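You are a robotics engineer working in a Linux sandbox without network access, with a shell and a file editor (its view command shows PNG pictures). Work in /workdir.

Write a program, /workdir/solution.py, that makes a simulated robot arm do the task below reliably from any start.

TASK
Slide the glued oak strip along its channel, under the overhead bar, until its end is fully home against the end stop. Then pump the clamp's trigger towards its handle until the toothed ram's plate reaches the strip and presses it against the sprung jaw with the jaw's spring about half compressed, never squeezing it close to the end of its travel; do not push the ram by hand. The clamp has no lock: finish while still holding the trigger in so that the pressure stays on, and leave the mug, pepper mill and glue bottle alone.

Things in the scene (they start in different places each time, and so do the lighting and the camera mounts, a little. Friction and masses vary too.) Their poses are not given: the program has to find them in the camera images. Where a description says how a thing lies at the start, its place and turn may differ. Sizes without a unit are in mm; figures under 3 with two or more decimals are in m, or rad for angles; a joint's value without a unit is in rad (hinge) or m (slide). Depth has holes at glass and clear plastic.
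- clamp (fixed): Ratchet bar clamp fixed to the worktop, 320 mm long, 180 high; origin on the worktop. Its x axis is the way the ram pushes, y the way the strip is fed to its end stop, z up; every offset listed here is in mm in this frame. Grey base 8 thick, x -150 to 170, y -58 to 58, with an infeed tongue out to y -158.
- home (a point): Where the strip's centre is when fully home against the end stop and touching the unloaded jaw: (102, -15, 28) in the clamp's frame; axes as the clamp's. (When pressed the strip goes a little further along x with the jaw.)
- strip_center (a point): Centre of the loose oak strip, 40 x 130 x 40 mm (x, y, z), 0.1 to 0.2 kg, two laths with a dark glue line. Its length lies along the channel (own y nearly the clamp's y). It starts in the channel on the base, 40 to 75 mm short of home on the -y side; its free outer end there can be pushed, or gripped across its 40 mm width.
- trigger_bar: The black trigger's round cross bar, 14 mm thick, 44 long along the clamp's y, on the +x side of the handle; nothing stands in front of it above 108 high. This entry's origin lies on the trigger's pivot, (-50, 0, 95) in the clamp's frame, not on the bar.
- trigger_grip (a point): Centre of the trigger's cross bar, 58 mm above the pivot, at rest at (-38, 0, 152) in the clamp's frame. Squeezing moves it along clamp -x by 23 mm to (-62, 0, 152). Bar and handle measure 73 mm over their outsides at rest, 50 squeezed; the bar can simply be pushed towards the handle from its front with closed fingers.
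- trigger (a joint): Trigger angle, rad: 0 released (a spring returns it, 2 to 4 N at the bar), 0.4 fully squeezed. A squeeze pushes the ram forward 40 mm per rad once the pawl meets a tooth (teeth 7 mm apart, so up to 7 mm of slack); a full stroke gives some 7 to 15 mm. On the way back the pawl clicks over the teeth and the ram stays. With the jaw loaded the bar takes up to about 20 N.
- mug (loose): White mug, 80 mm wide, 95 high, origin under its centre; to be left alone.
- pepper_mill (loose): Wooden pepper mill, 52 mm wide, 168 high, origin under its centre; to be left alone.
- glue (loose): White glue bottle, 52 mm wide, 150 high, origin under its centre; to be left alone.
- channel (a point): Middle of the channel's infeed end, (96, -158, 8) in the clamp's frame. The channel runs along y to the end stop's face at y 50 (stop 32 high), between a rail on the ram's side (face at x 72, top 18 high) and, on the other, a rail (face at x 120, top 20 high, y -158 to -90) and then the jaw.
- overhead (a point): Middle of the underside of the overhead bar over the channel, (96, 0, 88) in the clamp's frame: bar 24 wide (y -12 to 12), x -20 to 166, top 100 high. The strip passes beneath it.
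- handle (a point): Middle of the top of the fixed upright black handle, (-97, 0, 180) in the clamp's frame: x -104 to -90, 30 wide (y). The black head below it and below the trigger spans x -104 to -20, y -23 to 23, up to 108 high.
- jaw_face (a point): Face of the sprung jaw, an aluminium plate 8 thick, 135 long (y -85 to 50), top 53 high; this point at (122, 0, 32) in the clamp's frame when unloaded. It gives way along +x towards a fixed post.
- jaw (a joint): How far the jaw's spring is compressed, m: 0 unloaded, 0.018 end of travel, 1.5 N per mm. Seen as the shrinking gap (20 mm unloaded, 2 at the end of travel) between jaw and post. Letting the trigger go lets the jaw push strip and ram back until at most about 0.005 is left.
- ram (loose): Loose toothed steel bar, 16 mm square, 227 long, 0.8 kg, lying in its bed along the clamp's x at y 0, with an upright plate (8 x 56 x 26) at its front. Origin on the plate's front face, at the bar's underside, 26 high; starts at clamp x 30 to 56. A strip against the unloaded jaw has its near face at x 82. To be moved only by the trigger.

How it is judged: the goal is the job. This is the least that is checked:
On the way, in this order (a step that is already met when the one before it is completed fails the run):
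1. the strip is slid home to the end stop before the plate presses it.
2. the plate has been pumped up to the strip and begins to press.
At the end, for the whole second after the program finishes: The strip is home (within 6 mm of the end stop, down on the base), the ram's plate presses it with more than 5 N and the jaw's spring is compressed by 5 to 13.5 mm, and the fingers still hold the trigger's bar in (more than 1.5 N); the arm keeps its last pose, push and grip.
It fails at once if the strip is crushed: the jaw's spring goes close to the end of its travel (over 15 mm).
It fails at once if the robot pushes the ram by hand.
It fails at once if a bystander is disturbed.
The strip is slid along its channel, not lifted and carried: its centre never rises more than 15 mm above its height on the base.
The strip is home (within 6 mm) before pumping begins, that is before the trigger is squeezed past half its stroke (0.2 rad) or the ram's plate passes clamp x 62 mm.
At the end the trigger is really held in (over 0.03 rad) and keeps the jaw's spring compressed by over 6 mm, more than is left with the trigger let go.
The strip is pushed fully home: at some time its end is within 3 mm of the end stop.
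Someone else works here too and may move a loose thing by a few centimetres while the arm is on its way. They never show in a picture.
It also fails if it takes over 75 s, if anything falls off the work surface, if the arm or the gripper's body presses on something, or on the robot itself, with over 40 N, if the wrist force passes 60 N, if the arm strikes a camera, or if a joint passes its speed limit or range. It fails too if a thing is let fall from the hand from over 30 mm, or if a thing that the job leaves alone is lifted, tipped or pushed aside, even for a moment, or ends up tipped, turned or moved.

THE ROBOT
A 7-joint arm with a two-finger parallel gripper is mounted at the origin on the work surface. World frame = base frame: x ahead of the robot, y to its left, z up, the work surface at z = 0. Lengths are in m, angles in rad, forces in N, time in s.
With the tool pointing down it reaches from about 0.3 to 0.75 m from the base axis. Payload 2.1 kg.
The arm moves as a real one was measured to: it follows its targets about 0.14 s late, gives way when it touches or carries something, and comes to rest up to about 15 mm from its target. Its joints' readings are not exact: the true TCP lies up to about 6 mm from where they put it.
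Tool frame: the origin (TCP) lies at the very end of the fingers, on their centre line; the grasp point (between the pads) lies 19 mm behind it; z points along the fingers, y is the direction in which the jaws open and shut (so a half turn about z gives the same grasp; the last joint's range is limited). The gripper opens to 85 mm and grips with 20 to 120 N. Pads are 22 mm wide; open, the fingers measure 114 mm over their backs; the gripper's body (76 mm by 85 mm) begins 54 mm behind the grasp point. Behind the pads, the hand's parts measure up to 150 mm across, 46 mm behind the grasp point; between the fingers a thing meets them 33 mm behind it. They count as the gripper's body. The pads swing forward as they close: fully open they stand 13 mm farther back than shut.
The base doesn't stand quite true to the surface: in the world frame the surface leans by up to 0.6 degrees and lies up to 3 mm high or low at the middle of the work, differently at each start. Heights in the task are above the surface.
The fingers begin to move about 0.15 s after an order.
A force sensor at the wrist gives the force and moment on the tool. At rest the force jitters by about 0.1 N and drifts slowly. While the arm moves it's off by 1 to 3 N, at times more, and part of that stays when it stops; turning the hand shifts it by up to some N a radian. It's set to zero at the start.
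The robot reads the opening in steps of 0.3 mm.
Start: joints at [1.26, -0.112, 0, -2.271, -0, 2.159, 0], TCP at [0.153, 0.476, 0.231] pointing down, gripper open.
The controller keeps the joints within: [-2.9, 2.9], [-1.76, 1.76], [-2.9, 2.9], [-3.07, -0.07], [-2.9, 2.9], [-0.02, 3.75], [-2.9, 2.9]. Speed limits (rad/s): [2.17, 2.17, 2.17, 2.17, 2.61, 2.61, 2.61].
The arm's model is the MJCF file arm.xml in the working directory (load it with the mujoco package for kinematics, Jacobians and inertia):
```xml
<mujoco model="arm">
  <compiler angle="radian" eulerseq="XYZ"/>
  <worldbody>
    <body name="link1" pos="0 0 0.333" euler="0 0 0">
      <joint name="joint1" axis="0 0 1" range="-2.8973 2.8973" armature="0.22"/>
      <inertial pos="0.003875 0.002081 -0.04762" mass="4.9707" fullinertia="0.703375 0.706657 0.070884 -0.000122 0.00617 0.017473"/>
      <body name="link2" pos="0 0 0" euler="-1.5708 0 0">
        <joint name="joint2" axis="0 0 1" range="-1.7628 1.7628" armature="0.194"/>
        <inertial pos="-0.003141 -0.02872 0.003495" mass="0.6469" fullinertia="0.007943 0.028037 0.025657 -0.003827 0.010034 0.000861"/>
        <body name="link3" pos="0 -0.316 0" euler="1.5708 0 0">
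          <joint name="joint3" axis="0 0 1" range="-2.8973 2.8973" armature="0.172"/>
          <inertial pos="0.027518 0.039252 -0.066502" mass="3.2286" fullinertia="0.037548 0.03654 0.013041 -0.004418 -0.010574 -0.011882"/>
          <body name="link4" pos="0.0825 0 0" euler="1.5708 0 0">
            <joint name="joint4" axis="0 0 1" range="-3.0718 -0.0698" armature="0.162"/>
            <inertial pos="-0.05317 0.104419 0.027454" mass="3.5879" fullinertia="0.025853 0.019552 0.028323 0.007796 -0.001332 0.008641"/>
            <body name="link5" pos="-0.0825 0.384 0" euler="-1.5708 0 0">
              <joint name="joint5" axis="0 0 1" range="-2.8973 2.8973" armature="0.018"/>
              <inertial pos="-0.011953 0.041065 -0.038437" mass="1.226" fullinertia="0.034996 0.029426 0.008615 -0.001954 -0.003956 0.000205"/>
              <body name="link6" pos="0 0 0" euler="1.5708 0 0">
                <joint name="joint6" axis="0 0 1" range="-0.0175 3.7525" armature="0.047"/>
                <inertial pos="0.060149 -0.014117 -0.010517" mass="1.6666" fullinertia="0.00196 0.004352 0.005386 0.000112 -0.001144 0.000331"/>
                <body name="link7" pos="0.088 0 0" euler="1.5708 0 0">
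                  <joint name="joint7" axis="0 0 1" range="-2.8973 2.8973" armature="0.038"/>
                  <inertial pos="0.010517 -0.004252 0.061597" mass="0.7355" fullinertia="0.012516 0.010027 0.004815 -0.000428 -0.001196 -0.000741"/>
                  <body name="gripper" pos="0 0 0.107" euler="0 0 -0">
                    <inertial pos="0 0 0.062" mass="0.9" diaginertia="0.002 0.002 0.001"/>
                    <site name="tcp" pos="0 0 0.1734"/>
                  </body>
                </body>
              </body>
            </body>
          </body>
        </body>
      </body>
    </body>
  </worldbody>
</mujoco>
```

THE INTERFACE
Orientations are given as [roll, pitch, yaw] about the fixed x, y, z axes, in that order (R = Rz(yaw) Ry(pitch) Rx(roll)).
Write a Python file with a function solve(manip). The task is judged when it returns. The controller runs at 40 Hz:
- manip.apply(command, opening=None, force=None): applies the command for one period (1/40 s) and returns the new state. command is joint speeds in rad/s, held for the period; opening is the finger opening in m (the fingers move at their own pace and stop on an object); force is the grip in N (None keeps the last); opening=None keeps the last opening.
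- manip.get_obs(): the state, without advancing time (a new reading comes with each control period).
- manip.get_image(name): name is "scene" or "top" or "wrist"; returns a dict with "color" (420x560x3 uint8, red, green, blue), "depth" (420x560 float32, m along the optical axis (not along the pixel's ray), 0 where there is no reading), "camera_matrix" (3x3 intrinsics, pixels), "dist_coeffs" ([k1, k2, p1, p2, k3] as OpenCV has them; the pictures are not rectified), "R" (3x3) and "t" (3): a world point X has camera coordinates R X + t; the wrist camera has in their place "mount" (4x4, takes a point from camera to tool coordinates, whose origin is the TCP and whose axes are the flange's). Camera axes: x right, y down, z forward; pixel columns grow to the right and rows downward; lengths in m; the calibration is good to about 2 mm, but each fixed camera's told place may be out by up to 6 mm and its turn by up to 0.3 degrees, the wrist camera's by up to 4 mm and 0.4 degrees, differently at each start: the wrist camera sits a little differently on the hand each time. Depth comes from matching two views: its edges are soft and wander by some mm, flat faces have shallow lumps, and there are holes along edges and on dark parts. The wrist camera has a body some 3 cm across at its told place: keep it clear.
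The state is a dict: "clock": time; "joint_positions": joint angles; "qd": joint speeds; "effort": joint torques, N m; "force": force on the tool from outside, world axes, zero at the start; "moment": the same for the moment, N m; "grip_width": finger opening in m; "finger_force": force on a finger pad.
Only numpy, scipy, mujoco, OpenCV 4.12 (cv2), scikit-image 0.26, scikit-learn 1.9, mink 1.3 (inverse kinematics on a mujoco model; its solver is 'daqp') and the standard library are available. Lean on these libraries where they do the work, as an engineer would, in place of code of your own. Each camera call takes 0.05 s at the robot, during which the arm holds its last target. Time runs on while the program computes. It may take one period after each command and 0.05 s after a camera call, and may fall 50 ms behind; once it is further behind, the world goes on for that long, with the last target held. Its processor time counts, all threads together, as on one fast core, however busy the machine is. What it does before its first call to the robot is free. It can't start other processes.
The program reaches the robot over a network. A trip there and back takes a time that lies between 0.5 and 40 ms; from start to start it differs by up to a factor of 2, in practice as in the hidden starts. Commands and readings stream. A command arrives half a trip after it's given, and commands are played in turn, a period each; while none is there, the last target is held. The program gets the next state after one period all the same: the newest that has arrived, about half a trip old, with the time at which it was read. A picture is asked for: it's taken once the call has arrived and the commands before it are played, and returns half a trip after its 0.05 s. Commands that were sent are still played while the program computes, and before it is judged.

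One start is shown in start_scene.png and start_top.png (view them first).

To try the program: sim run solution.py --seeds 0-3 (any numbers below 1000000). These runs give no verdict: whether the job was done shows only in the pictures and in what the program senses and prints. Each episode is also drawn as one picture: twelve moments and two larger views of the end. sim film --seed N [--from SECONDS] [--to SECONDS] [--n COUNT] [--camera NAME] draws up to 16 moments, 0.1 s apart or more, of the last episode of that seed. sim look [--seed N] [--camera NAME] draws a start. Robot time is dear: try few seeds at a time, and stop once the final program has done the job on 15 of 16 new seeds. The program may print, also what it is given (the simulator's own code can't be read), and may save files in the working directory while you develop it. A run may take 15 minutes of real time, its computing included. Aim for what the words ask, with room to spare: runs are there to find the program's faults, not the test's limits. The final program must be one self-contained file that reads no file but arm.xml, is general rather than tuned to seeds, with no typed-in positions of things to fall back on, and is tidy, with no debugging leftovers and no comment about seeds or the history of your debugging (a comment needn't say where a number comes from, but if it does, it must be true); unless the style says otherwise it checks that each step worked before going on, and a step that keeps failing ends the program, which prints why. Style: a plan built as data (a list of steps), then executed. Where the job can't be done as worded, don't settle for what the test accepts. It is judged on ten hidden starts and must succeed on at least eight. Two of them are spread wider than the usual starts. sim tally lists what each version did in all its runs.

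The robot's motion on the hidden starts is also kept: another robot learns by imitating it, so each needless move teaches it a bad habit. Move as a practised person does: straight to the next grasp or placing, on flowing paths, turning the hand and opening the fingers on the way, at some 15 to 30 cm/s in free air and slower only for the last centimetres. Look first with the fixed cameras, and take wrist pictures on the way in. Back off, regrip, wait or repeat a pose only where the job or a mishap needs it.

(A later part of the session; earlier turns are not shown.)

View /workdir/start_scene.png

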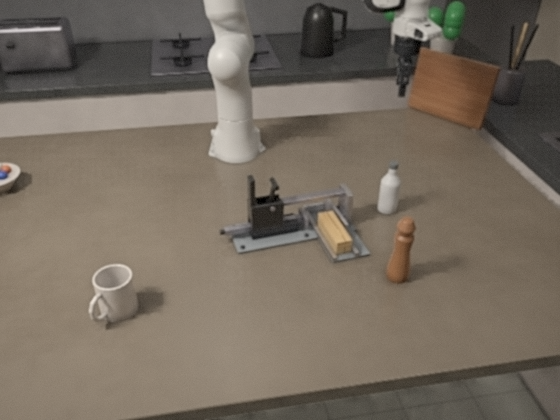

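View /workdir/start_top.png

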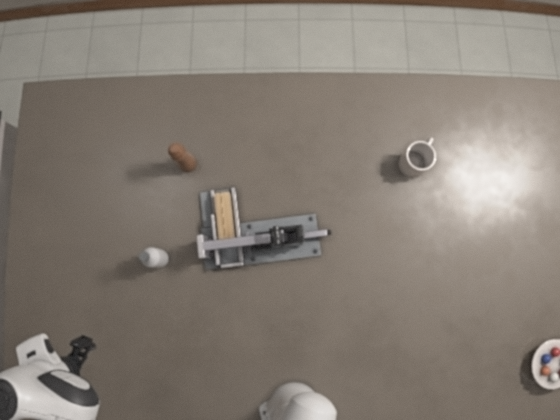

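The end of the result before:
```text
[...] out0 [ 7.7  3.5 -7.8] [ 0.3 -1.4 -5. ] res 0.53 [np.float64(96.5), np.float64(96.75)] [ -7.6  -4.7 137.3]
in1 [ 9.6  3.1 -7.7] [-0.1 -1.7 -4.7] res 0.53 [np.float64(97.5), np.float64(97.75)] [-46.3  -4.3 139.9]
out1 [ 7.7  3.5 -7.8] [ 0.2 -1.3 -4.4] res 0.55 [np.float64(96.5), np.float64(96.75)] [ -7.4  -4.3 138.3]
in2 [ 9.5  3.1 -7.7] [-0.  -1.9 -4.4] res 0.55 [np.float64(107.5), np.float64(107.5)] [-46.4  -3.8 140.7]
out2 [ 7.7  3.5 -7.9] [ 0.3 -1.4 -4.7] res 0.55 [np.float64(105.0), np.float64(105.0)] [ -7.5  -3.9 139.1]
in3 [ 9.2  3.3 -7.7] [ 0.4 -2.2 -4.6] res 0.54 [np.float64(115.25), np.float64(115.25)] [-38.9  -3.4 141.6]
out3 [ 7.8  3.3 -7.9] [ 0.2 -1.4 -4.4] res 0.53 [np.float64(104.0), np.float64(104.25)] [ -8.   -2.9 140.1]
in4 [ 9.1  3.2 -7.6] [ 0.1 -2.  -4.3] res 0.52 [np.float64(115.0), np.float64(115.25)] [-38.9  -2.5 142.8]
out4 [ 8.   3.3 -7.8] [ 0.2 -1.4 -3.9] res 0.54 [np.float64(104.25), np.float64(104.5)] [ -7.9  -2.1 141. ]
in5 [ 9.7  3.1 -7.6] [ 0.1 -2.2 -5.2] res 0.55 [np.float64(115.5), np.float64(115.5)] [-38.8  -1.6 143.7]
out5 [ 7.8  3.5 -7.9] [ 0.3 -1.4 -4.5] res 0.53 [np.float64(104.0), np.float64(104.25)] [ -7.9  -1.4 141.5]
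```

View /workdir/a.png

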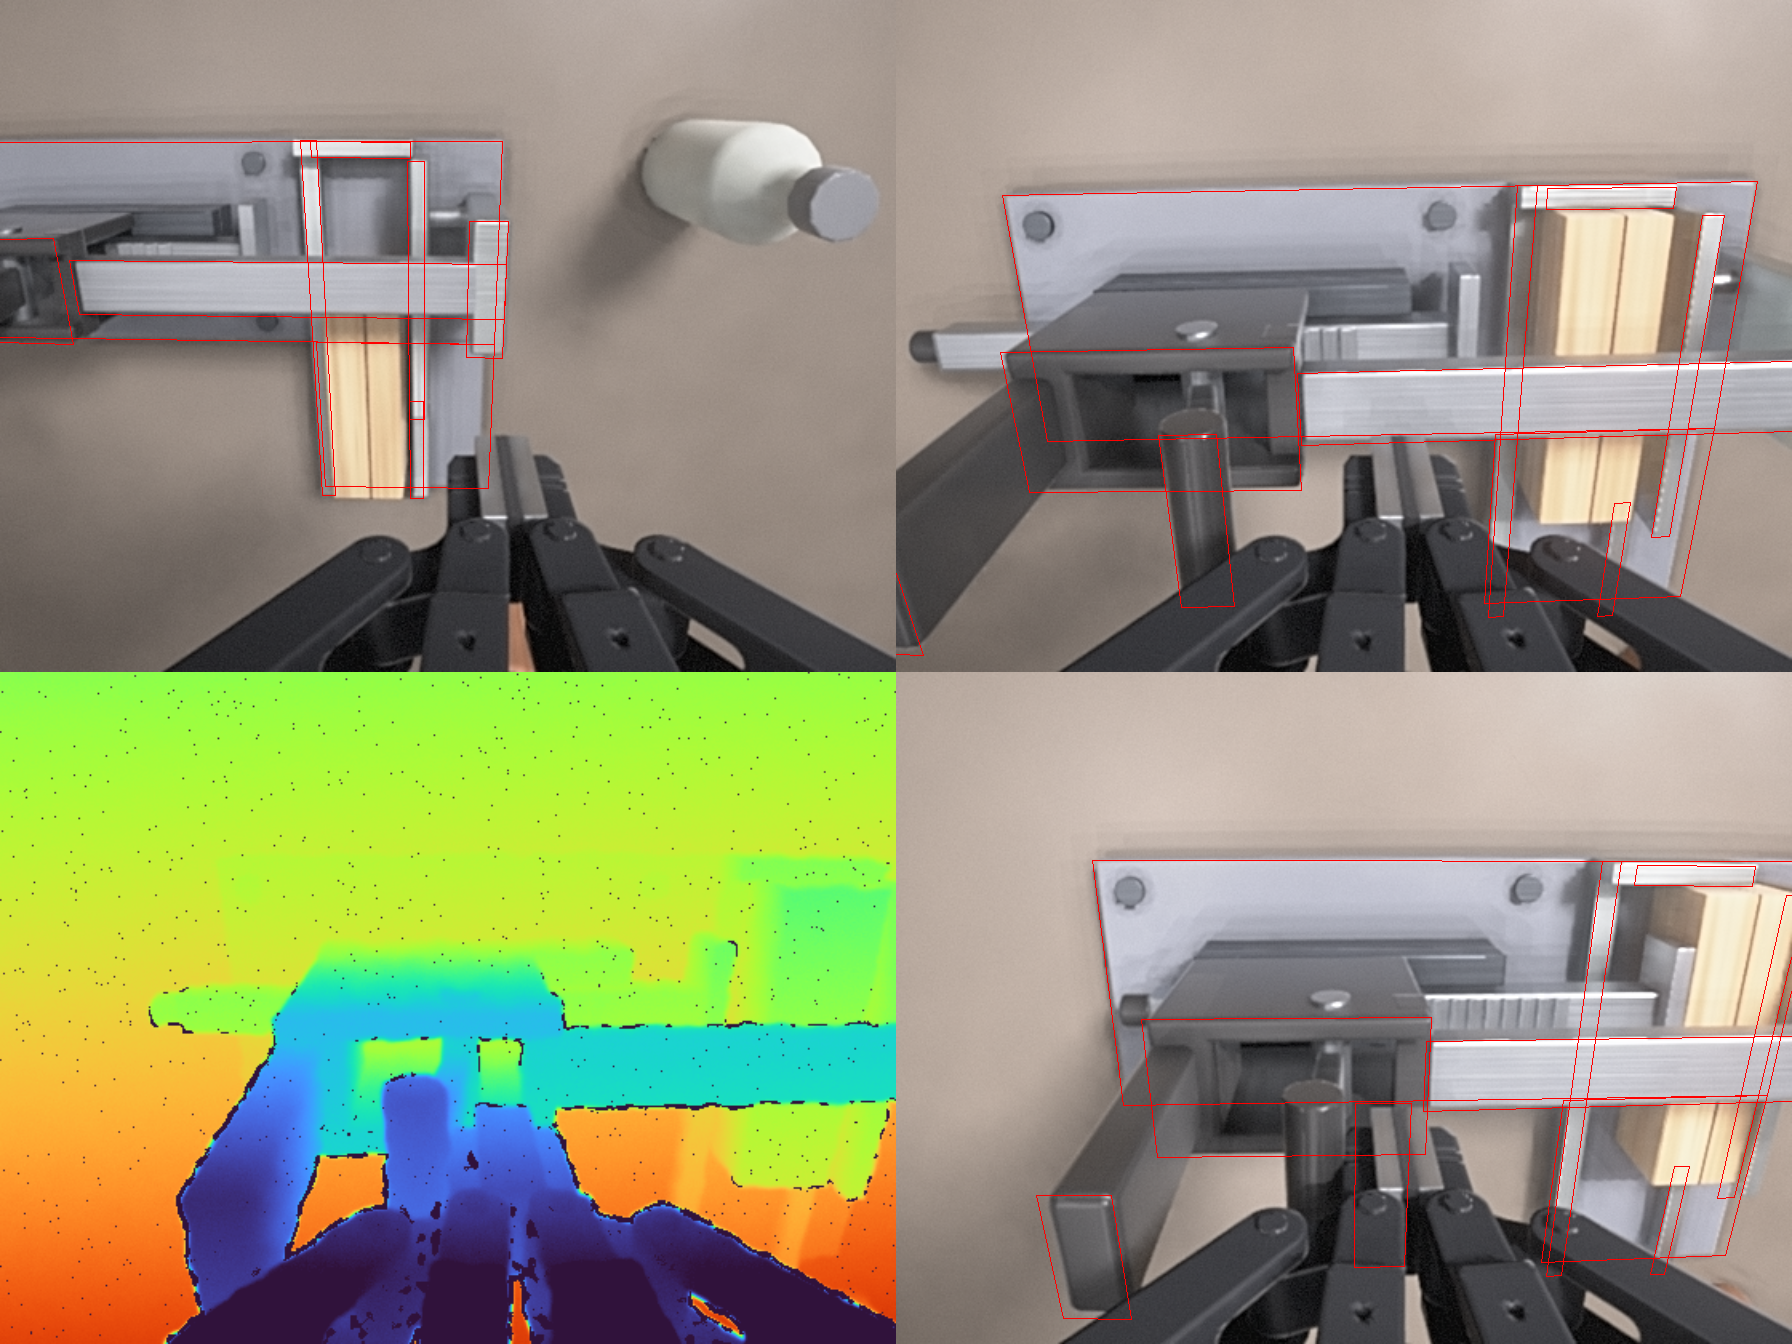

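```bash
cd /workdir; cat > solution.py <<'E'
"""Slide the oak strip home in the ratchet clamp, then pump the trigger until the jaw is half compressed.

Both jobs are done by pushing with closed fingers. The fixed cameras find the clamp, wrist pictures taken
in passing refine its place, and touch ends every push. The jaw's compression is felt as the extra force
on the trigger and confirmed by seeing how far the strip's glue line has moved. PLAN, at the end, lists the steps.
Places are in the clamp's frame unless said otherwise.
"""
from dataclasses import dataclass, field
from typing import Callable

import cv2
import mink
import mujoco
import numpy as np
from scipy import ndimage
from scipy.interpolate import BSpline
from scipy.optimize import least_squares
from scipy.spatial.transform import Rotation

MM = 1e-3
X, Y, Z = np.eye(3)

# The clamp's fixed parts as boxes: x from, x to, y from, y to, z from, z to.
CLAMP_BOXES = MM * np.array([
    [-2000, 2000, -2000, 2000, -100, 0],  # worktop
    [-150, 170, -58, 58, 0, 8],           # base
    [64, 170, -158, -58, 0, 8],           # infeed tongue
    [64, 72, -158, 58, 8, 18],            # rail on the ram's side
    [120, 128, -158, -90, 8, 20],         # rail on the jaw's side
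    [64, 122, 50, 58, 8, 32],             # end stop
    [150, 166, -30, 30, 8, 100],          # post
    [-20, 166, -12, 12, 88, 100],         # overhead bar
    [-104, -20, -23, 23, 8, 108],         # head
    [-104, -90, -15, 15, 108, 180],       # handle
])
# The room that the clamp's moving parts may take up.
MOVING_BOXES = MM * np.array([
    [74, 142, -220, 47, 22, 62],          # strip and jaw
    [-75, -25, -28, 28, 112, 165],        # trigger
    [-17, 100, -32, 32, 22, 60],          # ram, in front of the head
    [-215, -107, -14, 14, 14, 50],        # ram, behind the head
])
# Whatever stands outside these boxes is a bystander.
CLAMP_ROOM = MM * np.array([[-230, 210, -75, 85, -50, 250], [55, 140, -215, 0, -50, 68]])
# The closed hand in the tool's frame.
HAND_BOXES = MM * np.array([
    [-14, 14, -18, 18, -35, 0],           # fingertips
    [-20, 20, -45, 45, -60, -35],         # finger links
    [-20, 20, -65, 65, -110, -60],        # knuckles
    [-38, 38, -43, 43, -250, -73],        # body
    [-110, -38, -35, 50, -180, -120],     # wrist camera
])

CLAMP_TOP_SPAN = (-104 * MM, 166 * MM)    # from the handle's back to the post's back
CHANNEL_X = 96 * MM
STRIP_TOP = 48 * MM
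STRIP_END_HOME = -80 * MM                 # y of the strip's outer end when it is home
STRIP_X_UNLOADED = 102 * MM               # x of the glue line when the strip just touches the jaw
BYSTANDER_HEIGHT = 170 * MM
TRIGGER_STROKE = 23.4 * MM
TRIGGER_ARM = 58 * MM
JAW_TARGET = 9.3 * MM
JAW_ACCEPTED = (7.8 * MM, 11 * MM)
JAW_RATE_AT_BAR = 1.5 / MM * 40 / 58 * 1.1    # N at the bar per m of jaw: spring, lever and a tenth for friction

HAND_DOWN = np.array([[0, -1, 0], [-1, 0, 0], [0, 0, -1.0]])    # camera on the end stop's side
PAD_HALF_WIDTH = 11 * MM
PUSH_HEIGHT = 28 * MM
LANDING_GAP = 12 * MM                     # between the fingers and the strip's end as they come down
WANTED_CLEARANCE = 25 * MM
# Leans of the hand (degrees towards +x, towards +y) that may be used to keep clear of a bystander.
LEANS = [(0, 0), (-8, 0), (8, 0), (0, 8), (-16, 0), (-8, 8), (-16, 8), (16, 0), (0, 14), (-24, 0), (-16, 14), (-24, 14)]

DT = 1 / 40
ARM_LAG = 0.14
PICTURE_TIME = 0.05
ACCELERATION = 0.7
JOINT_SPEED = 1.6
GRIP = 60
BUMP_FORCE = 12
MAX_TRIES = 3
MAX_STROKES = 12


class StepFailed(Exception):
    """A step's check did not pass."""


def require(condition, reason):
    if not condition:
        raise StepFailed(reason)


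# ---------------------------------------------------------------- geometry

def pose(rotation, position):
    T = np.eye(4)
    T[:3, :3], T[:3, 3] = rotation, position
    return T


def twist_pose(twist):
    """Pose from a shift followed by a rotation vector."""
    return pose(Rotation.from_rotvec(twist[3:]).as_matrix(), twist[:3])


def transform(T, points):
    return points @ T[:3, :3].T + T[:3, 3]


def box_distance(points, boxes):
    """Signed distance from each point to the nearest box, and that box's outward normal."""
    offset = points[:, None] - (boxes[:, ::2] + boxes[:, 1::2]) / 2
    excess = np.abs(offset) - (boxes[:, 1::2] - boxes[:, ::2]) / 2
    outside = np.maximum(excess, 0)
    distance = np.sqrt(np.einsum("ijk,ijk->ij", outside, outside)) + np.minimum(excess.max(axis=2), 0)
    nearest = np.arange(len(points)), distance.argmin(axis=1)
    distance = distance[nearest]
    normal = np.where(distance[:, None] > 0, outside[nearest] / np.maximum(distance, 1e-9)[:, None],
                      np.eye(3)[excess[nearest].argmax(axis=1)])
    return distance, normal * np.sign(offset[nearest])


def inside(points, boxes):
    return ((points[:, None] > boxes[:, ::2]) & (points[:, None] < boxes[:, 1::2])).all(axis=2).any(axis=1)


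def thinned(points, count):
    return points[np.linspace(0, len(points) - 1, min(count, len(points))).astype(int)]


def smooth_path(controls):
    """Points along the cubic B-spline of these control points, and the distance along it to each."""
    degree = min(3, len(controls) - 1)
    knots = np.r_[np.zeros(degree), np.linspace(0, 1, len(controls) - degree + 1), np.ones(degree)]
    points = BSpline(knots, np.array(controls), degree)(np.linspace(0, 1, 120))
    return points, np.r_[0, np.cumsum(np.linalg.norm(np.diff(points, axis=0), axis=1))]


def leaning(lean):
    """The hand's orientation with its upper end leaning so many degrees towards +x and +y."""
    return Rotation.from_euler("yx", [lean[0], -lean[1]], degrees=True).as_matrix() @ HAND_DOWN


# ---------------------------------------------------------------- perception

def point_cloud(image, camera, step):
    """Every step-th depth reading, in the frame in which the camera's pose is given."""
    depth = image["depth"][::step, ::step]
    v, u = np.nonzero(depth > 0)
    pixels = (np.c_[u, v] * step).astype(np.float32)[:, None]
    rays = cv2.undistortPoints(pixels, image["camera_matrix"], image["dist_coeffs"])[:, 0]
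    return transform(camera, np.c_[rays, np.ones(len(rays))] * depth[v, u][:, None])


def workspace_cloud(image):
    """A fixed camera's world points that lie within reach and below the waiting hand."""
    points = point_cloud(image, np.linalg.inv(pose(image["R"], image["t"])), 2)
    return points[inside(points, np.array([[0.17, 0.9, -0.55, 0.55, -0.04, 0.2]]))]


def guess_clamp(points):
    """Rough world pose of the clamp: the tall cluster of the right length, with the handle at its -x end."""
    tall = points[points[:, 2] > 70 * MM]
    require(len(tall) > 50, "nothing tall stands on the worktop")
    cells = tuple(((tall[:, :2] - tall[:, :2].min(axis=0)) / (8 * MM)).astype(int).T)
    grid = np.zeros((cells[0].max() + 1, cells[1].max() + 1), bool)
    grid[cells] = True
    labels = ndimage.label(ndimage.binary_dilation(grid))[0][cells]
    guesses = []
    for label in np.flatnonzero(np.bincount(labels) > 50):
        part = tall[labels == label]
        centre = part[:, :2].mean(axis=0)
        axis = np.linalg.svd(part[:, :2] - centre, full_matrices=False)[2][0]
        if (part[part[:, 2] >= np.percentile(part[:, 2], 90), :2] - centre).mean(axis=0) @ axis > 0:
            axis = -axis
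        span = np.percentile((part[:, :2] - centre) @ axis, [1, 99])
        origin = centre + axis * (span.mean() - np.mean(CLAMP_TOP_SPAN))
        misfit = abs(np.ptp(span) - np.ptp(CLAMP_TOP_SPAN))
        guesses.append((misfit, twist_pose(np.r_[origin, 0, 0, 0, np.arctan2(axis[1], axis[0])])))
    require(guesses, "nothing on the worktop is as big as the clamp")
    misfit, guess = min(guesses, key=lambda entry: entry[0])
    require(misfit < 50 * MM, "nothing on the worktop is as long as the clamp")
    return guess


def register(points, noise):
    """The small motion that lays points, given roughly in the clamp's frame, onto the clamp."""
    points = points[inside(points, MM * np.array([[-190, 210, -190, 100, -30, 195]]))]
    points = points[~inside(points, MOVING_BOXES)]
    raised = points[:, 2] > 15 * MM
    require(raised.sum() > 100, "the clamp is not in the picture")
    points = np.vstack([thinned(points[raised], 600), thinned(points[~raised], 300)])
    last = {}

    def residuals(twist):
        last["points"] = transform(twist_pose(twist), points)
        distance, last["normal"] = box_distance(last["points"], CLAMP_BOXES)
        return distance

    def jacobian(_):
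        return np.c_[last["normal"], np.cross(last["points"], last["normal"])]

    fit = least_squares(residuals, np.zeros(6), jacobian, loss="soft_l1", f_scale=noise,
                        x_scale=[1, 1, 1, 8, 8, 8], max_nfev=20, ftol=1e-4)
    require(np.median(np.abs(fit.fun)) < 2 * noise, "the picture does not match the clamp's shape")
    return twist_pose(fit.x)


def bystander_spots(points):
    """Where on the worktop (x, y) something other than the clamp stands."""
    standing = points[(points[:, 2] > 30 * MM) & (points[:, 2] < BYSTANDER_HEIGHT) & ~inside(points, CLAMP_ROOM)]
    cells, counts = np.unique(np.round(standing[:, :2] / (6 * MM)), axis=0, return_counts=True)
    return cells[counts > 1] * 6 * MM


def strip_end(points):
    """y of the strip's outer end: where the unbroken run of its top face stops."""
    top = points[(np.abs(points[:, 0] - CHANNEL_X) < 13 * MM) & (np.abs(points[:, 2] - STRIP_TOP) < 7 * MM)]
    along = np.sort(top[(top[:, 1] < -45 * MM) & (top[:, 1] > -230 * MM), 1])
    runs = np.split(along, np.flatnonzero(np.diff(along) > 8 * MM) + 1)
    run = max(runs, key=len)
    require(len(run) > 30, "the strip is not to be seen in the channel")
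    return run[3]


def glue_line_x(image, camera):
    """x of the dark line along the strip's top, or None if it does not show."""
    xs = MM * np.arange(94, 124, 0.25)
    ys = MM * np.r_[-72:-48:2, 12:44:2]    # on both sides of the overhead bar
    grid = np.stack(np.broadcast_arrays(xs, ys[:, None], STRIP_TOP), axis=-1)
    pixels = cv2.projectPoints(transform(np.linalg.inv(camera), grid.reshape(-1, 3)), np.zeros(3), np.zeros(3),
                               image["camera_matrix"], image["dist_coeffs"])[0].reshape(len(ys), len(xs), 2)
    red = ndimage.map_coordinates(image["color"][..., 0], [pixels[..., 1], pixels[..., 0]], output=float, order=1)
    side = 8
    darkness = np.minimum(red[:, :-2 * side], red[:, 2 * side:]) - red[:, side:-side]
    found = xs[side:-side][darkness.argmax(axis=1)][darkness.max(axis=1) > 10]
    if len(found) < 6 or np.median(np.abs(found - np.median(found))) > 0.7 * MM:
        return None
    return np.median(found)


# ---------------------------------------------------------------- the arm

class Arm:
    """Streams a Cartesian reference to the arm, trimming out the sag that joint friction causes."""

    def __init__(self, manip):
        self.manip = manip
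        self.model = mujoco.MjModel.from_xml_path("arm.xml")
        self.data = mujoco.MjData(self.model)
        self.target = mink.Configuration(self.model)
        self.limits = [mink.ConfigurationLimit(self.model, min_distance_from_limits=0.05)]
        self.reach = mink.FrameTask("tcp", "site", position_cost=1.0, orientation_cost=0.3)
        self.elbow = mink.PostureTask(self.model, cost=[0, 0, 0.01, 0, 0.003, 0, 0], gain=0.05)
        self.elbow.set_target(np.zeros(self.model.nq))
        self.state = manip.get_obs()
        self.target.update(np.array(self.state["joint_positions"]))
        self.tool = self.forward(self.state["joint_positions"])
        self.reference = self.tool.copy()
        self.velocity = np.zeros(3)
        self.expected = self.tool[:3, 3].copy()
        self.trim = np.zeros(3)

    def forward(self, joints):
        self.data.qpos[:] = joints
        mujoco.mj_kinematics(self.model, self.data)
        site = self.data.site("tcp")
        return pose(site.xmat.reshape(3, 3), site.xpos)

    def move(self, reference, pushing=np.zeros(3)):
        """One control period towards a world pose. Nothing is trimmed along the direction of a push."""
        self.velocity = (reference[:3, 3] - self.reference[:3, 3]) / DT
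        error = self.expected - self.tool[:3, 3]
        self.trim = np.clip(self.trim + 3.5 * DT * (error - pushing * (pushing @ error)), -20 * MM, 20 * MM)
        self.reach.set_target(mink.SE3.from_matrix(pose(reference[:3, :3], reference[:3, 3] + self.trim)))
        speeds = mink.solve_ik(self.target, [self.reach, self.elbow], DT, "daqp", damping=1e-5, limits=self.limits)
        speeds /= max(1.0, np.abs(speeds).max() / JOINT_SPEED)
        self.target.integrate_inplace(speeds, DT)
        self.read(self.manip.apply(speeds, opening=0.0, force=GRIP))
        self.reference = reference

    def read(self, state):
        elapsed = state["clock"] - self.state["clock"]
        self.expected += (self.reference[:3, 3] - self.expected) * (1 - np.exp(-elapsed / ARM_LAG))
        self.state = state
        self.tool = self.forward(state["joint_positions"])

    def wrist_picture(self):
        """A wrist picture and the camera's world pose at the moment it was taken."""
        before = self.state
        image = self.manip.get_image("wrist")
        self.read(self.manip.get_obs())
        share = np.clip(PICTURE_TIME / max(self.state["clock"] - before["clock"], 1e-6), 0, 1)
        joints = share * np.array(before["joint_positions"]) + (1 - share) * np.array(self.state["joint_positions"])
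        return image, self.forward(joints) @ image["mount"]


class Job:
    """The arm, seen in the clamp's frame, and what has been learnt about the scene."""

    def __init__(self, manip):
        self.arm = Arm(manip)
        self.clamp = np.eye(4)            # the clamp's world pose
        self.bystanders = np.zeros((0, 2))
        self.strip_end = None
        self.lean = LEANS[0]
        self.trigger_stop = None          # the TCP's x with the trigger fully squeezed
        self.idle_force = None            # at the bar, while the ram slides freely
        self.jaw = 0.0                    # compression, as felt
        self.jaw_bias = 0.0               # compression as seen less compression as felt
        self.strokes = 0

    def local(self, world_pose):
        return np.linalg.inv(self.clamp) @ world_pose

    @property
    def tcp(self):
        return self.local(self.arm.tool)[:3, 3]

    @property
    def reference(self):
        return self.local(self.arm.reference)[:3, 3]

    @property
    def velocity(self):
        return self.arm.velocity @ self.clamp[:3, :3]

    @property
    def force(self):
        return np.array(self.arm.state["force"]) @ self.clamp[:3, :3]

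    @property
    def touch(self):
        """Force on the closed fingers, which the two pads share."""
        return 2 * self.arm.state["finger_force"]

    def glide(self, controls, speed, end_speed, lean):
        """Flow from the present motion along a spline, turning the hand on the way. Stops on a bump."""
        start = self.local(self.arm.reference)
        pace = np.linalg.norm(self.velocity)
        lead = [start[:3, 3] + 0.15 * self.velocity] if pace > 0.1 else []
        points, distance = smooth_path([start[:3, 3], *lead, *controls])
        turn = Rotation.from_matrix(leaning(lean) @ start[:3, :3].T).as_rotvec()
        pace = pace if lead else 0.0
        force_before, covered, length = self.force, 0.0, distance[-1]
        while covered < length:
            braking = np.sqrt(end_speed ** 2 + ACCELERATION * (length - covered))
            pace = np.clip(min(speed, braking), pace - 2 * ACCELERATION * DT, pace + ACCELERATION * DT)
            covered += pace * DT
            position = np.array([np.interp(covered, distance, axis) for axis in points.T])
            position += max(covered - length, 0) * (points[-1] - points[-2]) / (length - distance[-2])
            share = min(covered / length, 1)
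            rotation = Rotation.from_rotvec(turn * share ** 2 * (3 - 2 * share)).as_matrix() @ start[:3, :3]
            self.arm.move(self.clamp @ pose(rotation, position))
            require(np.linalg.norm(self.force - force_before) < BUMP_FORCE, "the hand bumped into something")

    def slide(self, direction, speed):
        """One control period along a line, easing into the given speed."""
        now = self.velocity @ direction
        speed = np.clip(speed, now - 2 * ACCELERATION * DT, now + 2 * ACCELERATION * DT)
        direction = self.clamp[:3, :3] @ direction
        reference = self.arm.reference
        self.arm.move(pose(reference[:3, :3], reference[:3, 3] + direction * speed * DT), pushing=direction)

    def look(self, step):
        """A wrist picture, the camera's pose and the points seen, less those on the hand itself."""
        image, camera = self.arm.wrist_picture()
        camera = self.local(camera)
        in_tool = point_cloud(image, image["mount"], step)
        in_tool = in_tool[~inside(in_tool, MM * np.array([[-50, 50, -90, 90, -200, 10]]))]
        return image, camera, transform(camera @ np.linalg.inv(image["mount"]), in_tool)

    def relocate(self, points):
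        """Correct the clamp's pose by wrist points; returns them in the corrected frame."""
        correction = register(points, noise=1.5 * MM)
        self.clamp = self.clamp @ np.linalg.inv(correction)
        return transform(correction, points)

    def pushing_y(self, end, lean):
        """The TCP's y while the side of the fingers touches a strip end that lies at this y."""
        tilt = np.radians(lean[1])
        return end - PAD_HALF_WIDTH / np.cos(tilt) - (STRIP_TOP - PUSH_HEIGHT) * np.tan(tilt)

    def choose_lean(self):
        """Take the most upright hand that stays well clear of the bystanders; returns its clearance."""
        near = self.bystanders[np.linalg.norm(self.bystanders - (CHANNEL_X, self.strip_end), axis=1) < 0.17]
        if len(near) == 0:
            self.lean = LEANS[0]
            return np.inf
        columns = np.array([(*spot, z) for spot in thinned(near, 80) for z in np.linspace(0.03, BYSTANDER_HEIGHT, 8)])
        clearances = []
        for lean in LEANS:
            landing = self.pushing_y(self.strip_end, lean) - LANDING_GAP
            places = [(CHANNEL_X, landing, PUSH_HEIGHT), (CHANNEL_X, landing, 0.07), (CHANNEL_X, landing + 0.04, PUSH_HEIGHT)]
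            in_tool = np.vstack([(columns - place) @ leaning(lean) for place in places])
            clearances.append(box_distance(in_tool, HAND_BOXES)[0].min())
            if clearances[-1] > WANTED_CLEARANCE:
                break
        self.lean = LEANS[int(np.argmax(clearances))]
        return max(clearances)


# ---------------------------------------------------------------- the steps

def survey(job):
    """Find the clamp and the bystanders with the fixed cameras."""
    top, scene = [workspace_cloud(job.arm.manip.get_image(name)) for name in ("top", "scene")]
    job.clamp = guess_clamp(top)
    points = transform(np.linalg.inv(job.clamp), np.vstack([top, scene]))
    job.clamp = job.clamp @ np.linalg.inv(register(points, noise=4 * MM))
    job.bystanders = bystander_spots(transform(np.linalg.inv(job.clamp), top))


def travel(job, through, speed, end_speed):
    """Glide with the hand upright along control points given in mm."""
    job.glide(MM * np.array(through), speed, end_speed, LEANS[0])


def sight_clamp(job):
    """Refine the clamp's pose and find the strip's end from the wrist."""
    job.strip_end = strip_end(job.relocate(job.look(step=3)[2]))
    job.choose_lean()


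def swoop(job, height, speed, end_speed):
    """Come down towards the spot behind the strip's end."""
    landing = job.pushing_y(job.strip_end, job.lean) - LANDING_GAP
    job.glide([(CHANNEL_X, landing + 25 * MM, height + 50 * MM), (CHANNEL_X, landing + 6 * MM, height)],
              speed, end_speed, job.lean)


def sight_strip(job):
    """Last look before landing, in case the strip or a bystander has been moved."""
    points = job.look(step=4)[2]
    job.strip_end = strip_end(points)
    job.bystanders = np.vstack([job.bystanders, bystander_spots(points)])
    require(job.choose_lean() > 0, "a bystander stands too close to the strip's end")


def land(job, speed, end_speed):
    """Drop behind the strip's end and curve into the push."""
    landing = job.pushing_y(job.strip_end, job.lean) - LANDING_GAP
    job.glide([(CHANNEL_X, landing - 2 * MM, STRIP_TOP + 20 * MM), (CHANNEL_X, landing - 2 * MM, PUSH_HEIGHT),
               (CHANNEL_X, landing + 10 * MM, PUSH_HEIGHT)], speed, end_speed, job.lean)
    require(job.touch < 3, "the fingers came down on something")


def push_home(job, speed, end_speed, seating_force):
    """Push the strip along the channel until the end stop is felt."""
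    home = job.pushing_y(STRIP_END_HOME, job.lean)
    force_before = job.force[1]
    while max(job.touch, force_before - job.force[1] - 4) < seating_force or job.tcp[1] < home - 8 * MM:
        require(max(job.touch, force_before - job.force[1]) < BUMP_FORCE, "the strip stuck short of the end stop")
        require(job.tcp[1] < home + 12 * MM and job.reference[1] < home + 60 * MM, "the end stop was not felt")
        job.slide(Y, np.clip(4 * (home - job.tcp[1]), end_speed, speed))
    while job.reference[1] > job.tcp[1] + 5 * MM:
        job.slide(Y, -speed)


def rise(job, through, speed, end_speed):
    """Draw back from the strip's end, lift clear of it and glide on along control points given in mm."""
    x, y, z = job.tcp
    job.glide([(x, y - 12 * MM, z + 3 * MM), (x, y - 12 * MM, z + 70 * MM), *(MM * np.array(through))],
              speed, end_speed, LEANS[0])


def confirm_home(job):
    """See that the strip is home, and refine the clamp's pose next to the trigger."""
    job.strip_end = strip_end(job.relocate(job.look(step=3)[2]))
    short = STRIP_END_HOME - job.strip_end
    require(short < 4 * MM, f"the strip is {short / MM:.0f} mm short of home")


def bar_force(job, tare, squeezed):
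    """The force that turns the trigger, given the bar's travel; the fingers' friction drags the bar up or down."""
    tilt = (TRIGGER_STROKE / 2 - squeezed) / TRIGGER_ARM
    return job.touch * np.cos(tilt) - (job.force[2] - tare[2]) * np.sin(tilt)


def first_stroke(job, speed):
    """Squeeze once, far from the jaw, to learn where the stroke ends and what the sliding ram takes."""
    tare = job.force
    while job.touch < 0.5:
        require(job.tcp[0] > -35 * MM and job.reference[0] > -60 * MM, "the trigger was not felt")
        job.slide(-X, speed)
    rest, forces = job.tcp[0], []
    while True:
        job.slide(-X, speed)
        squeezed = rest - job.tcp[0]
        force = bar_force(job, tare, squeezed)
        if squeezed > 17 * MM and forces and force > np.median(forces) + 3:
            break
        require(job.touch < 20 and job.reference[0] > rest - 90 * MM, "the trigger will not move")
        require(squeezed < TRIGGER_STROKE + 6 * MM, "the fingers slipped off the trigger")
        if squeezed > 11 * MM:
            forces.append(force)
    job.trigger_stop, job.idle_force = job.tcp[0], np.median(forces)
    job.strokes += 1


def let_go(job, speed):
    """Follow the trigger back to its rest, so that the pawl takes new teeth."""
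    rest = job.trigger_stop + TRIGGER_STROKE
    while job.tcp[0] < rest - 1 * MM:
        require(job.reference[0] < rest + 25 * MM, "the hand is caught at the trigger")
        job.slide(X, np.clip(12 * (rest + 4 * MM - job.reference[0]), 0.015, speed))
    job.jaw = 0.0


def squeeze(job, speed):
    """One stroke, eased off as the jaw's spring is felt. True if it ended with the jaw half compressed."""
    rest = job.trigger_stop + TRIGGER_STROKE
    tare = job.force
    job.strokes += 1
    while job.tcp[0] > job.trigger_stop + 1.5 * MM:
        if job.touch == 0:
            tare = job.force
        felt = (bar_force(job, tare, rest - job.tcp[0]) - job.idle_force) / JAW_RATE_AT_BAR
        job.jaw += 0.6 * (felt - job.jaw)
        missing = JAW_TARGET - job.jaw - job.jaw_bias
        if missing < 0.4 * MM:
            return True
        require(job.reference[0] > job.trigger_stop - 80 * MM, "the trigger will not move")
        job.slide(-X, np.clip(13 * missing, 0.012, speed))
    require(job.touch > 1, "the fingers slipped off the trigger")
    return False


def pump(job, speed, return_speed):
    """Stroke until the jaw is half compressed, and stay there."""
    while True:
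        require(job.strokes < MAX_STROKES, "the ram does not reach the strip")
        let_go(job, return_speed)
        if squeeze(job, speed):
            break
    for _ in range(8):
        job.slide(-X, 0.0)


def confirm_pressure(job):
    """See by the glue line that the jaw has given way as far as was felt."""
    require(job.touch > job.idle_force, "the trigger is not held in")
    image, camera, points = job.look(step=3)
    line = glue_line_x(image, register(points, noise=1.5 * MM) @ camera)
    if line is None:
        print(f"The glue line does not show; by feel the jaw is compressed by {job.jaw / MM:.1f} mm.")
        return
    seen = line - STRIP_X_UNLOADED
    job.jaw_bias = np.clip(seen - job.jaw, -3 * MM, 3 * MM)
    require(JAW_ACCEPTED[0] < seen < JAW_ACCEPTED[1], f"the jaw is compressed by {seen / MM:.1f} mm")
    print(f"Holding after {job.strokes} strokes: jaw {seen / MM:.1f} mm as seen, {job.jaw / MM:.1f} mm as felt.")


def retreat(job, back, height):
    """After a mishap: draw back by this much (mm) and lift to a safe height."""
    clear = job.tcp + MM * np.array(back)
    job.glide([clear, (clear[0], clear[1], max(height, clear[2] + 10 * MM))], 0.15, 0.02, job.lean)


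# ---------------------------------------------------------------- the plan

@dataclass
class Step:
    name: str
    action: Callable
    settings: dict = field(default_factory=dict)
    recovery: tuple = ()                  # steps to run if this one fails ...
    resume_at: str = ""                   # ... and the step to go on from (this one if empty)


LOOKOUT = (160, -15, 215)
BACK_TO_LOOKOUT = (
    Step("lift clear", retreat, dict(back=(0, -6, 10), height=0.2)),
    Step("return to the lookout", travel, dict(through=[LOOKOUT], speed=0.2, end_speed=0.02)),
)
OFF_THE_TRIGGER = (Step("back off the trigger", retreat, dict(back=(45, 0, 0), height=0.15)),)
FROM_THE_LOOKOUT = dict(recovery=BACK_TO_LOOKOUT, resume_at="sight the clamp")

PLAN = [
    Step("survey the worktop", survey),
    Step("fly over the clamp", travel, dict(through=[(215, 70, 225), LOOKOUT], speed=0.28, end_speed=0.2)),
    Step("sight the clamp", sight_clamp, **FROM_THE_LOOKOUT),
    Step("swoop to the infeed", swoop, dict(height=0.13, speed=0.24, end_speed=0.18), **FROM_THE_LOOKOUT),
    Step("sight the strip", sight_strip, **FROM_THE_LOOKOUT),
    Step("land behind the strip", land, dict(speed=0.18, end_speed=0.05), **FROM_THE_LOOKOUT),
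    Step("push the strip home", push_home, dict(speed=0.09, end_speed=0.035, seating_force=3.0), **FROM_THE_LOOKOUT),
    Step("rise to the trigger", rise, dict(through=[(75, -75, 150), (42, -22, 146)], speed=0.24, end_speed=0.15),
         **FROM_THE_LOOKOUT),
    Step("confirm the strip is home", confirm_home, **FROM_THE_LOOKOUT),
    Step("line up with the bar", travel, dict(through=[(14, 0, 139), (-6, 0, 139)], speed=0.15, end_speed=0.055),
         recovery=OFF_THE_TRIGGER),
    Step("take the first stroke", first_stroke, dict(speed=0.055),
         recovery=OFF_THE_TRIGGER, resume_at="line up with the bar"),
    Step("pump", pump, dict(speed=0.08, return_speed=0.14)),
    Step("confirm the pressure", confirm_pressure, resume_at="pump"),
]


def execute(plan, job):
    names = [step.name for step in plan]
    failures = dict.fromkeys(names, 0)
    index = 0
    while index < len(plan):
        step = plan[index]
        try:
            step.action(job, **step.settings)
            index += 1
        except StepFailed as reason:
            failures[step.name] += 1
            require(failures[step.name] < MAX_TRIES, f"'{step.name}' failed {MAX_TRIES} times: {reason}")
            print(f"'{step.name}' failed: {reason}. Trying again.")
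            for remedy in step.recovery:
                remedy.action(job, **remedy.settings)
            index = names.index(step.resume_at or step.name)


def solve(manip):
    try:
        execute(PLAN, Job(manip))
    except StepFailed as reason:
        print(f"Giving up: {reason}.")
E
cat > devtail.py <<'E'


# ---- development logging
import pickle, time, os
_solve=solve
def solve(manip):
    L=[];P=[];cur={'tag':''};J={}
    class M:
        def get_obs(s): return manip.get_obs()
        def get_image(s,n):
            b=manip.get_obs();im=manip.get_image(n);P.append(dict(name=n,im=im,before=b,after=manip.get_obs(),tag=cur['tag'],K=J['j'].clamp.copy()));return im
        def apply(s,*a,**k):
            o=manip.apply(*a,**k);j=J['j'];L.append(dict(o,tag=cur['tag'],ref=j.arm.reference,trim=j.arm.trim.copy(),jaw=j.jaw));return o
    job=J['j']=Job(M());rep=[]
    def wrap(st):
        f=st.action
        def g(job,**k):
            cur['tag']=st.name;t=time.process_time();K0=job.clamp
            try: f(job,**k)
            finally:
                s=f"{st.name}@{job.arm.state['clock']:.2f}"
                if st.name.split()[0] in('sight','confirm','survey'): s+=f" cpu{(time.process_time()-t)*1e3:.0f}"
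                if st.name.split()[0] in('sight','confirm'): s+=f" d{np.round((np.linalg.inv(K0)@job.clamp)[:3,3]*1e3,1)} end{(job.strip_end or 0)*1e3:.1f} lean{job.lean}"
                if st.name.split()[0] in('push','take','pump'): s+=f" tcp{np.round(job.tcp*1e3,1)} idle{job.idle_force and round(job.idle_force,1)} touch{job.touch:.1f}"
                rep.append(s)
        st.action=g
    for st in PLAN: wrap(st)
    try: execute(PLAN,job)
    except StepFailed as r: print('GIVE UP',r)
    cur['tag']='after'
    for i in range(40): job.arm.manip.apply(np.zeros(7))
    job.arm.manip.get_image('wrist')
    print(' | '.join(s for s in rep if ' d[' in s or 'tcp' in s or 'cpu' in s), 'clr %.0f'%0, 'endtouch %.1f'%(2*L[-1]['finger_force']))
    key='%.0f_%.0f'%(job.clamp[0,3]*1e3,job.clamp[1,3]*1e3);print('log',key)
    pickle.dump((job.clamp,L,P),open(f'data/r_{key}.pkl','wb'))
E
cat > t1.py <<'E'
import pickle,glob,time,numpy as np
from solution import *
np.set_printoptions(precision=1,suppress=True,linewidth=200)
class M:
    def __init__(s,d): s.d=d
    def get_obs(s): return s.d['obs']
    def get_image(s,n): return s.d[n]
for f in sorted(glob.glob('data/s*.pkl')):
    j=Job(M(pickle.load(open(f,'rb'))));t=time.time();survey(j);t=time.time()-t;j.strip_end=-.155;t2=time.time();c=j.choose_lean()
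    print(j.clamp[:3,3]*1e3,Rotation.from_matrix(j.clamp[:3,:3]).as_euler('xyz',degrees=True),'%.3f'%t,len(j.bystanders),j.lean,c,time.time()-t2)
K,log,pics=pickle.load(open('data/ex1.pkl','rb'));Ki=np.linalg.inv(K)
for p in pics:
    im=p['wrist'];j.clamp=K;j.arm.wrist_picture=lambda:(im,p['T']@im['mount'])
    t=time.time();_,cam,P=j.look(3)
    try:
        C=register(P,1.5e-3);t=time.time()-t;g=glue_line_x(im,C@cam);print(p['tag'],C[:3,3]*1e3,'%.3f'%t,g and g*1e3,strip_end(transform(C,P))*1e3)
    except StepFailed as e: print(e)
E
OMP_NUM_THREADS=1 python t1.py
```

```text
[516.  112.9  -3.7] [ -0.4  -1.2 103.3] 0.052 82 (-24, 0) 0.03160750335277367 0.005469083786010742
[ 508.2 -101.2    3.4] [-3.2  3.6 93.2] 0.051 526 (0, 0) inf 0.00038886070251464844
[510.4  31.6  -0.2] [ 0.2 -0.7 77.9] 0.048 90 (0, 0) inf 0.000335693359375
[528.4 -13.9  11. ] [-0.3 -0.7 75.9] 0.053 85 (0, 0) inf 0.0003571510314941406
[504.8   1.8  -0.3] [-0.3 -0.7 84.9] 0.049 74 (0, 0) inf 0.00037860870361328125
[439.4 -21.    7.9] [ 0.8  0.2 78.7] 0.044 78 (0, 0) inf 0.000362396240234375
[469.2 -30.7   2.1] [ 0.5  0.  87.7] 0.048 80 (0, 0) inf 0.0003437995910644531
[489.5  33.8   1.4] [-0.5 -1.1 82.1] 0.047 80 (0, 0) inf 0.00032973289489746094
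in [ 7.4  4.5 -8.4] 0.031 98.0 -137.10005927700092
in [  7.3   0.5 -10.2] 0.030 None -142.02144574267012
in [ 7.   4.3 -9. ] 0.026 None -128.92258619045091
the strip is not to be seen in the channel
up [  8.9   2.3 -11.8] 0.028 96.75 -80.53741644386265
up [ 7.4  3.3 -8. ] 0.029 96.25 -79.07992427157836
in0 [ 9.   3.3 -7.8] 0.026 97.0 -82.4210172992813
out0 [ 7.9  3.3 -7.9] 0.026 96.75 -79.75137652701231
in1 [ 8.7  3.3 -7.8] 0.024 96.75 -78.03513540411235
out1 [ 7.8  3.5 -7.9] 0.030 96.5 -80.22823789652324
in2 [11.1  3.3 -7.8] 0.032 109.0 -78.59137516970799
out2 [ 7.7  3.3 -8. ] 0.027 105.0 -81.63517108644815
in3 [ 9.9  3.1 -7.7] 0.036 116.0 -79.2321574858747
out3 [ 7.9  3.4 -8. ] 0.029 104.00000000000001 -81.72857982618379
in4 [ 9.7  3.1 -7.7] 0.031 115.75 -78.70731564638095
out4 [ 7.9  3.2 -7.9] 0.029 104.25 -81.35194708281342
in5 [ 9.8  3.  -7.7] 0.030 115.75 -78.9401137029647
out5 [ 8.   3.3 -7.9] 0.026 104.25 -81.1499899090731
```

```bash
cd /workdir; python - <<'E'
s=open('solution.py').read()
a=s.index('def register(');b=s.index('def bystander_spots')
s=s[:a]+'''def register(points, noise, free=(0, 1, 2, 3, 4, 5)):
    """The small motion that lays points, given roughly in the clamp's frame, onto the clamp.

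    free says which of the three shifts and three turns may be used.
    """
    points = points[inside(points, MM * np.array([[-190, 210, -190, 100, -30, 195]]))]
    raised = points[:, 2] > 20 * MM
    require(raised.sum() > 100, "the clamp is not in the picture")
    points = np.vstack([thinned(points[raised], 1000), thinned(points[~raised], 300)])
    basis = np.eye(6)[:, list(free)]
    motion, latest = np.eye(4), {}

    def residuals(values, fixed):
        latest["points"] = transform(twist_pose(basis @ values), fixed)
        distance, latest["normal"] = box_distance(latest["points"], CLAMP_BOXES)
        return distance

    def jacobian(*_):
        return np.c_[latest["normal"], np.cross(latest["points"], latest["normal"])] @ basis

    for scale in (3 * noise, noise):
        placed = transform(motion, points)
        fit = least_squares(residuals, np.zeros(len(free)), jacobian, args=(placed[~inside(placed, MOVING_BOXES)],),
                            loss="cauchy", f_scale=scale, x_scale=[1, 1, 1, 8, 8, 8] @ basis, max_nfev=12, ftol=1e-3)
        motion = twist_pose(basis @ fit.x) @ motion
    require(np.median(np.abs(fit.fun)) < 2 * noise, "the picture does not match the clamp's shape")
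    return motion


'''+s[b:]
a=s.index('def workspace_cloud');b=s.index('def guess_clamp')
s=s[:a]+'''def workspace_cloud(image):
    """A fixed camera's points within reach as world x, y and height above the worktop, and the worktop's plane."""
    points = point_cloud(image, np.linalg.inv(pose(image["R"], image["t"])), 2)
    points = points[inside(points, np.array([[0.17, 0.9, -0.55, 0.55, -0.04, 0.2]]))]
    ground = np.c_[points[:, :2], np.ones(len(points))]
    plane = np.zeros(3)
    for band in (25 * MM, 12 * MM, 8 * MM):
        flat = np.abs(points[:, 2] - ground @ plane) < band
        plane = np.linalg.lstsq(ground[flat], points[flat, 2], rcond=None)[0]
    points[:, 2] -= ground @ plane
    return points, plane


'''+s[b:]
a=s.index('    top, scene = [work');b=s.index('def travel')
s=s[:a]+'''    (top, top_plane), (scene, scene_plane) = [workspace_cloud(job.arm.manip.get_image(name)) for name in ("top", "scene")]
    clamp = guess_clamp(top)
    points = transform(np.linalg.inv(clamp), np.vstack([top, scene]))
    clamp = clamp @ np.linalg.inv(register(points, noise=4 * MM, free=(0, 1, 5)))
    job.bystanders = bystander_spots(transform(np.linalg.inv(clamp), top))
    slope_x, slope_y, height = (top_plane + scene_plane) / 2
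    job.clamp = twist_pose(np.array([0, 0, height, slope_y, -slope_x, 0])) @ clamp


'''+s[b:]
open('solution.py','w').write(s)
E
cat >> t1.py <<'E'
print()
im=pics[5]['wrist'];j.clamp=K;j.arm.wrist_picture=lambda:(im,pics[5]['T']@im['mount']);j.relocate(j.look(3)[2]);K=j.clamp
for p in pics[5:]:
    im=p['wrist'];j.arm.wrist_picture=lambda:(im,p['T']@im['mount'])
    _,cam,P=j.look(3);C=register(P,1.5e-3);print(p['tag'],C[:3,3]*1e3,np.array([glue_line_x(im,C@cam),glue_line_x(im,cam)])*1e3)
E
OMP_NUM_THREADS=1 python t1.py
```

```text
[516.1 110.   -4.9] [  0.4  -0.3 103.6] 0.064 76 (-24, 0) 0.03103279343203894 0.005736589431762695
[ 504.9 -100.3   -1.5] [-0.6  0.  93.1] 0.054 74 (0, 0) inf 0.0003502368927001953
[509.7  29.3  -1. ] [-0.1 -0.6 78. ] 0.057 78 (0, 0) inf 0.0003085136413574219
[527.2 -15.4   9.2] [ 0.2 -0.4 76.5] 0.054 93 (0, 0) inf 0.00029015541076660156
[505.    0.9  -1.5] [ 0.1 -0.5 84.7] 0.055 76 (0, 0) inf 0.0002956390380859375
[440.3 -20.7   6.4] [ 0.4  0.2 78.8] 0.052 84 (0, 0) inf 0.0002925395965576172
[470.2 -30.5   2. ] [ 0.3  0.  87.5] 0.055 76 (0, 0) inf 0.00033855438232421875
[488.5  33.2   0.9] [-0.2 -0.5 81.9] 0.053 84 (0, 0) inf 0.00029921531677246094
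in [ 7.8  4.3 -8.4] 0.027 98.5 -137.24341500945914
in [ 8.4  3.4 -7.6] 0.026 98.0 -138.61868653558636
in [16.6 12.  -7.8] 0.026 None -130.1626934113006
the strip is not to be seen in the channel
up [  8.2  -4.7 -23.5] 0.035 96.0 -81.9773020578148
up [ 7.6  3.3 -7.9] 0.032 96.5 -79.21106908984935
in0 [ 9.5  3.  -7.7] 0.027 97.5 -83.18365398208938
out0 [ 7.7  3.5 -7.9] 0.025 96.5 -79.64719444558291
in1 [ 9.3  3.1 -7.7] 0.026 97.5 -78.6892077359469
out1 [ 7.9  3.4 -7.9] 0.029 96.75 -80.50792247487954
in2 [ 9.2  3.  -7.6] 0.025 107.25 -79.46561746148217
out2 [ 7.9  3.4 -7.9] 0.029 105.25 -81.90026012938883
in3 [ 8.9  3.2 -7.7] 0.027 115.0 -79.71966838129045
out3 [ 8.4  3.3 -7.9] 0.027 104.75 -81.82371355200569
in4 [ 9.5  3.2 -7.7] 0.028 115.5 -78.72034249491784
out4 [ 8.3  3.4 -7.8] 0.027 104.75 -81.41851953460363
in5 [ 9.7  3.1 -7.7] 0.031 115.625 -79.04157023487745
out5 [ 8.2  3.4 -7.9] 0.028 104.5 -81.17939321016604

up [-0.1  0.1 -0. ] [96.5 96.5]
in0 [ 2.2 -0.2  0.2] [97.9 96. ]
out0 [ 0.3  0.2 -0. ] [96.8 96.5]
in1 [ 3.3 -0.1  0.2] [99. 96.]
out1 [ 0.4  0.1 -0. ] [96.8 96.5]
in2 [ 4.2 -0.2  0.2] [110.  105.5]
out2 [ 0.4  0.2 -0.1] [105.2 105. ]
in3 [ 3.  -0.   0.2] [116.8 113.5]
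out3 [ 0.6  0.1 -0. ] [104.5 103.9]
in4 [ 2.5 -0.1  0.2] [116.1 113.5]
out4 [0.4 0.1 0. ] [104.4 104. ]
in5 [ 1.8 -0.2  0.2] [115.2 113.2]
out5 [ 0.4 -0.  -0. ] [104.2 103.9]
```

```bash
cd /workdir; python - <<'E'
s=open('solution.py').read()
s=s.replace('''    motion, latest = np.eye(4), {}
''','''    motion, latest = np.eye(4), {}
    beside = points[~inside(points, MM * np.array([[-165, 185, -75, 75, -50, 250], [45, 185, -175, 0, -50, 250]]))]
    require(len(beside) > 20, "the worktop is not in the picture")
    motion[2, 3] = -np.median(beside[:, 2])
''')
s=s.replace('''    image, camera, points = job.look(step=3)
    line = glue_line_x(image, register(points, noise=1.5 * MM) @ camera)
''','''    image, camera = job.arm.wrist_picture()
    line = glue_line_x(image, job.local(camera))
''')
s=s.replace('''"""A wrist picture, the camera's pose and the points seen, less those on the hand itself."""
        image, camera = self.arm.wrist_picture()
        camera = self.local(camera)
''','''"""The points that the wrist camera sees, less those on the hand itself."""
        image, camera = self.arm.wrist_picture()
''').replace("return image, camera, transform(camera @ np","return transform(self.local(camera) @ np").replace("step=3)[2]","step=3)").replace("step=4)[2]","step=4)")
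open('solution.py','w').write(s)
E
cat > go.sh <<'E'
cat solution.py devtail.py > dev.py; sim run dev.py --seeds $1
E
sh go.sh 0-2
```

```text
seed 0: ran (14.27 s)
  peaks (forces smoothed over 0.04 s; joint_speed as a share of its limit): {'wrist_N': 16.41, 'joint_speed': 0.45}
  printed:
    Holding after 4 strokes: jaw 9.2 mm as seen, 9.0 mm as felt.
    survey the worktop@0.00 cpu109 | sight the clamp@2.33 cpu31 d[ 0.9 -6.8 -2.7] end-123.3 lean(0, 0) | sight the strip@3.14 cpu9 d[ 0. -0. -0.] end-120.7 lean(0, 0) | push the strip home@4.92 tcp[ 95.  -87.9  32.6] idleNone touch3.0 | confirm the strip is home@5.94 cpu35 d[-0.4  0.6 -1. ] end-79.4 lean(0, 0) | take the first stroke@7.39 tcp[-43.9  -2.5 141.6] idle5.3 touch18.7 | pump@11.87 tcp[-32.    3.2 137.1] idle5.3 touch15.8 | confirm the pressure@11.93 cpu9 d[0. 0. 0.] end-79.4 lean(0, 0) clr 0 endtouch 15.8
    log 534_-15
seed 1: ran (10.85 s)
  peaks (forces smoothed over 0.04 s; joint_speed as a share of its limit): {'wrist_N': 2.8, 'joint_speed': 0.41}
  printed:
    'sight the strip' failed: a bystander stands too close to the strip's end. Trying again.
    'sight the strip' failed: a bystander stands too close to the strip's end. Trying again.
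    GIVE UP 'sight the strip' failed 3 times: a bystander stands too close to the strip's end
    survey the worktop@0.00 cpu97 | sight the clamp@1.81 cpu31 d[-4.7 -3.6  8.1] end-136.1 lean(-16, 8) | sight the strip@2.66 cpu22 d[0. 0. 0.] end-136.8 lean(-24, 0) | sight the clamp@4.54 cpu31 d[-1.1  0.2 -0.4] end-138.1 lean(-24, 0) | sight the strip@5.54 cpu24 d[ 0. -0. -0.] end-137.4 lean(-24, 0) | sight the clamp@7.50 cpu51 d[ 0.4  0.2 -0.2] end-139.0 lean(-24, 0) | sight the strip@8.50 cpu29 d[0. 0. 0.] end-137.9 lean(-24, 14) clr 0 endtouch 0.0
    log 520_107
seed 2: ran (19.11 s)
  peaks (forces smoothed over 0.04 s; joint_speed as a share of its limit): {'wrist_N': 28.28, 'joint_speed': 0.45}
  printed:
    'confirm the pressure' failed: the jaw is compressed by 5.7 mm. Trying again.
    'confirm the pressure' failed: the jaw is compressed by 15.5 mm. Trying again.
    GIVE UP 'confirm the pressure' failed 3 times: the jaw is compressed by 3.0 mm
    survey the worktop@0.00 cpu94 | sight the clamp@2.18 cpu22 d[ 2.4 -7.6  2.4] end-129.5 lean(0, 0) | sight the strip@2.99 cpu13 d[0. 0. 0.] end-129.4 lean(0, 0) | push the strip home@4.92 tcp[ 95.  -87.7  30.9] idleNone touch1.8 | confirm the strip is home@5.94 cpu31 d[-0.4 -0.   0.1] end-77.6 lean(0, 0) | take the first stroke@7.37 tcp[-43.1  -3.7 141.9] idle4.9 touch17.3 | pump@13.02 tcp[-28.5  -3.6 147.4] idle4.9 touch18.1 | confirm the pressure@13.07 cpu12 d[-0.  0.  0.] end-77.6 lean(0, 0) | pump@15.25 tcp[-42.    7.4 127.7] idle4.9 touch21.7 | confirm the pressure@15.30 cpu8 d[-0.  0.  0.] end-77.6 lean(0, 0) | pump@16.70 tcp[-27.3 -16.3 151.3] idle4.9 touch15.6 | confirm the pressure@16.75 cpu8 d[-0.  0.  0.] end-77.6 lean(0, 0) clr 0 endtouch 16.3
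    log 518_29
seed 0 drawn, picture: /workdir/pics/film_12_0.png
seed 1 drawn, picture: /workdir/pics/film_12_1.png
seed 2 drawn, picture: /workdir/pics/film_12_2.png
3 run
```

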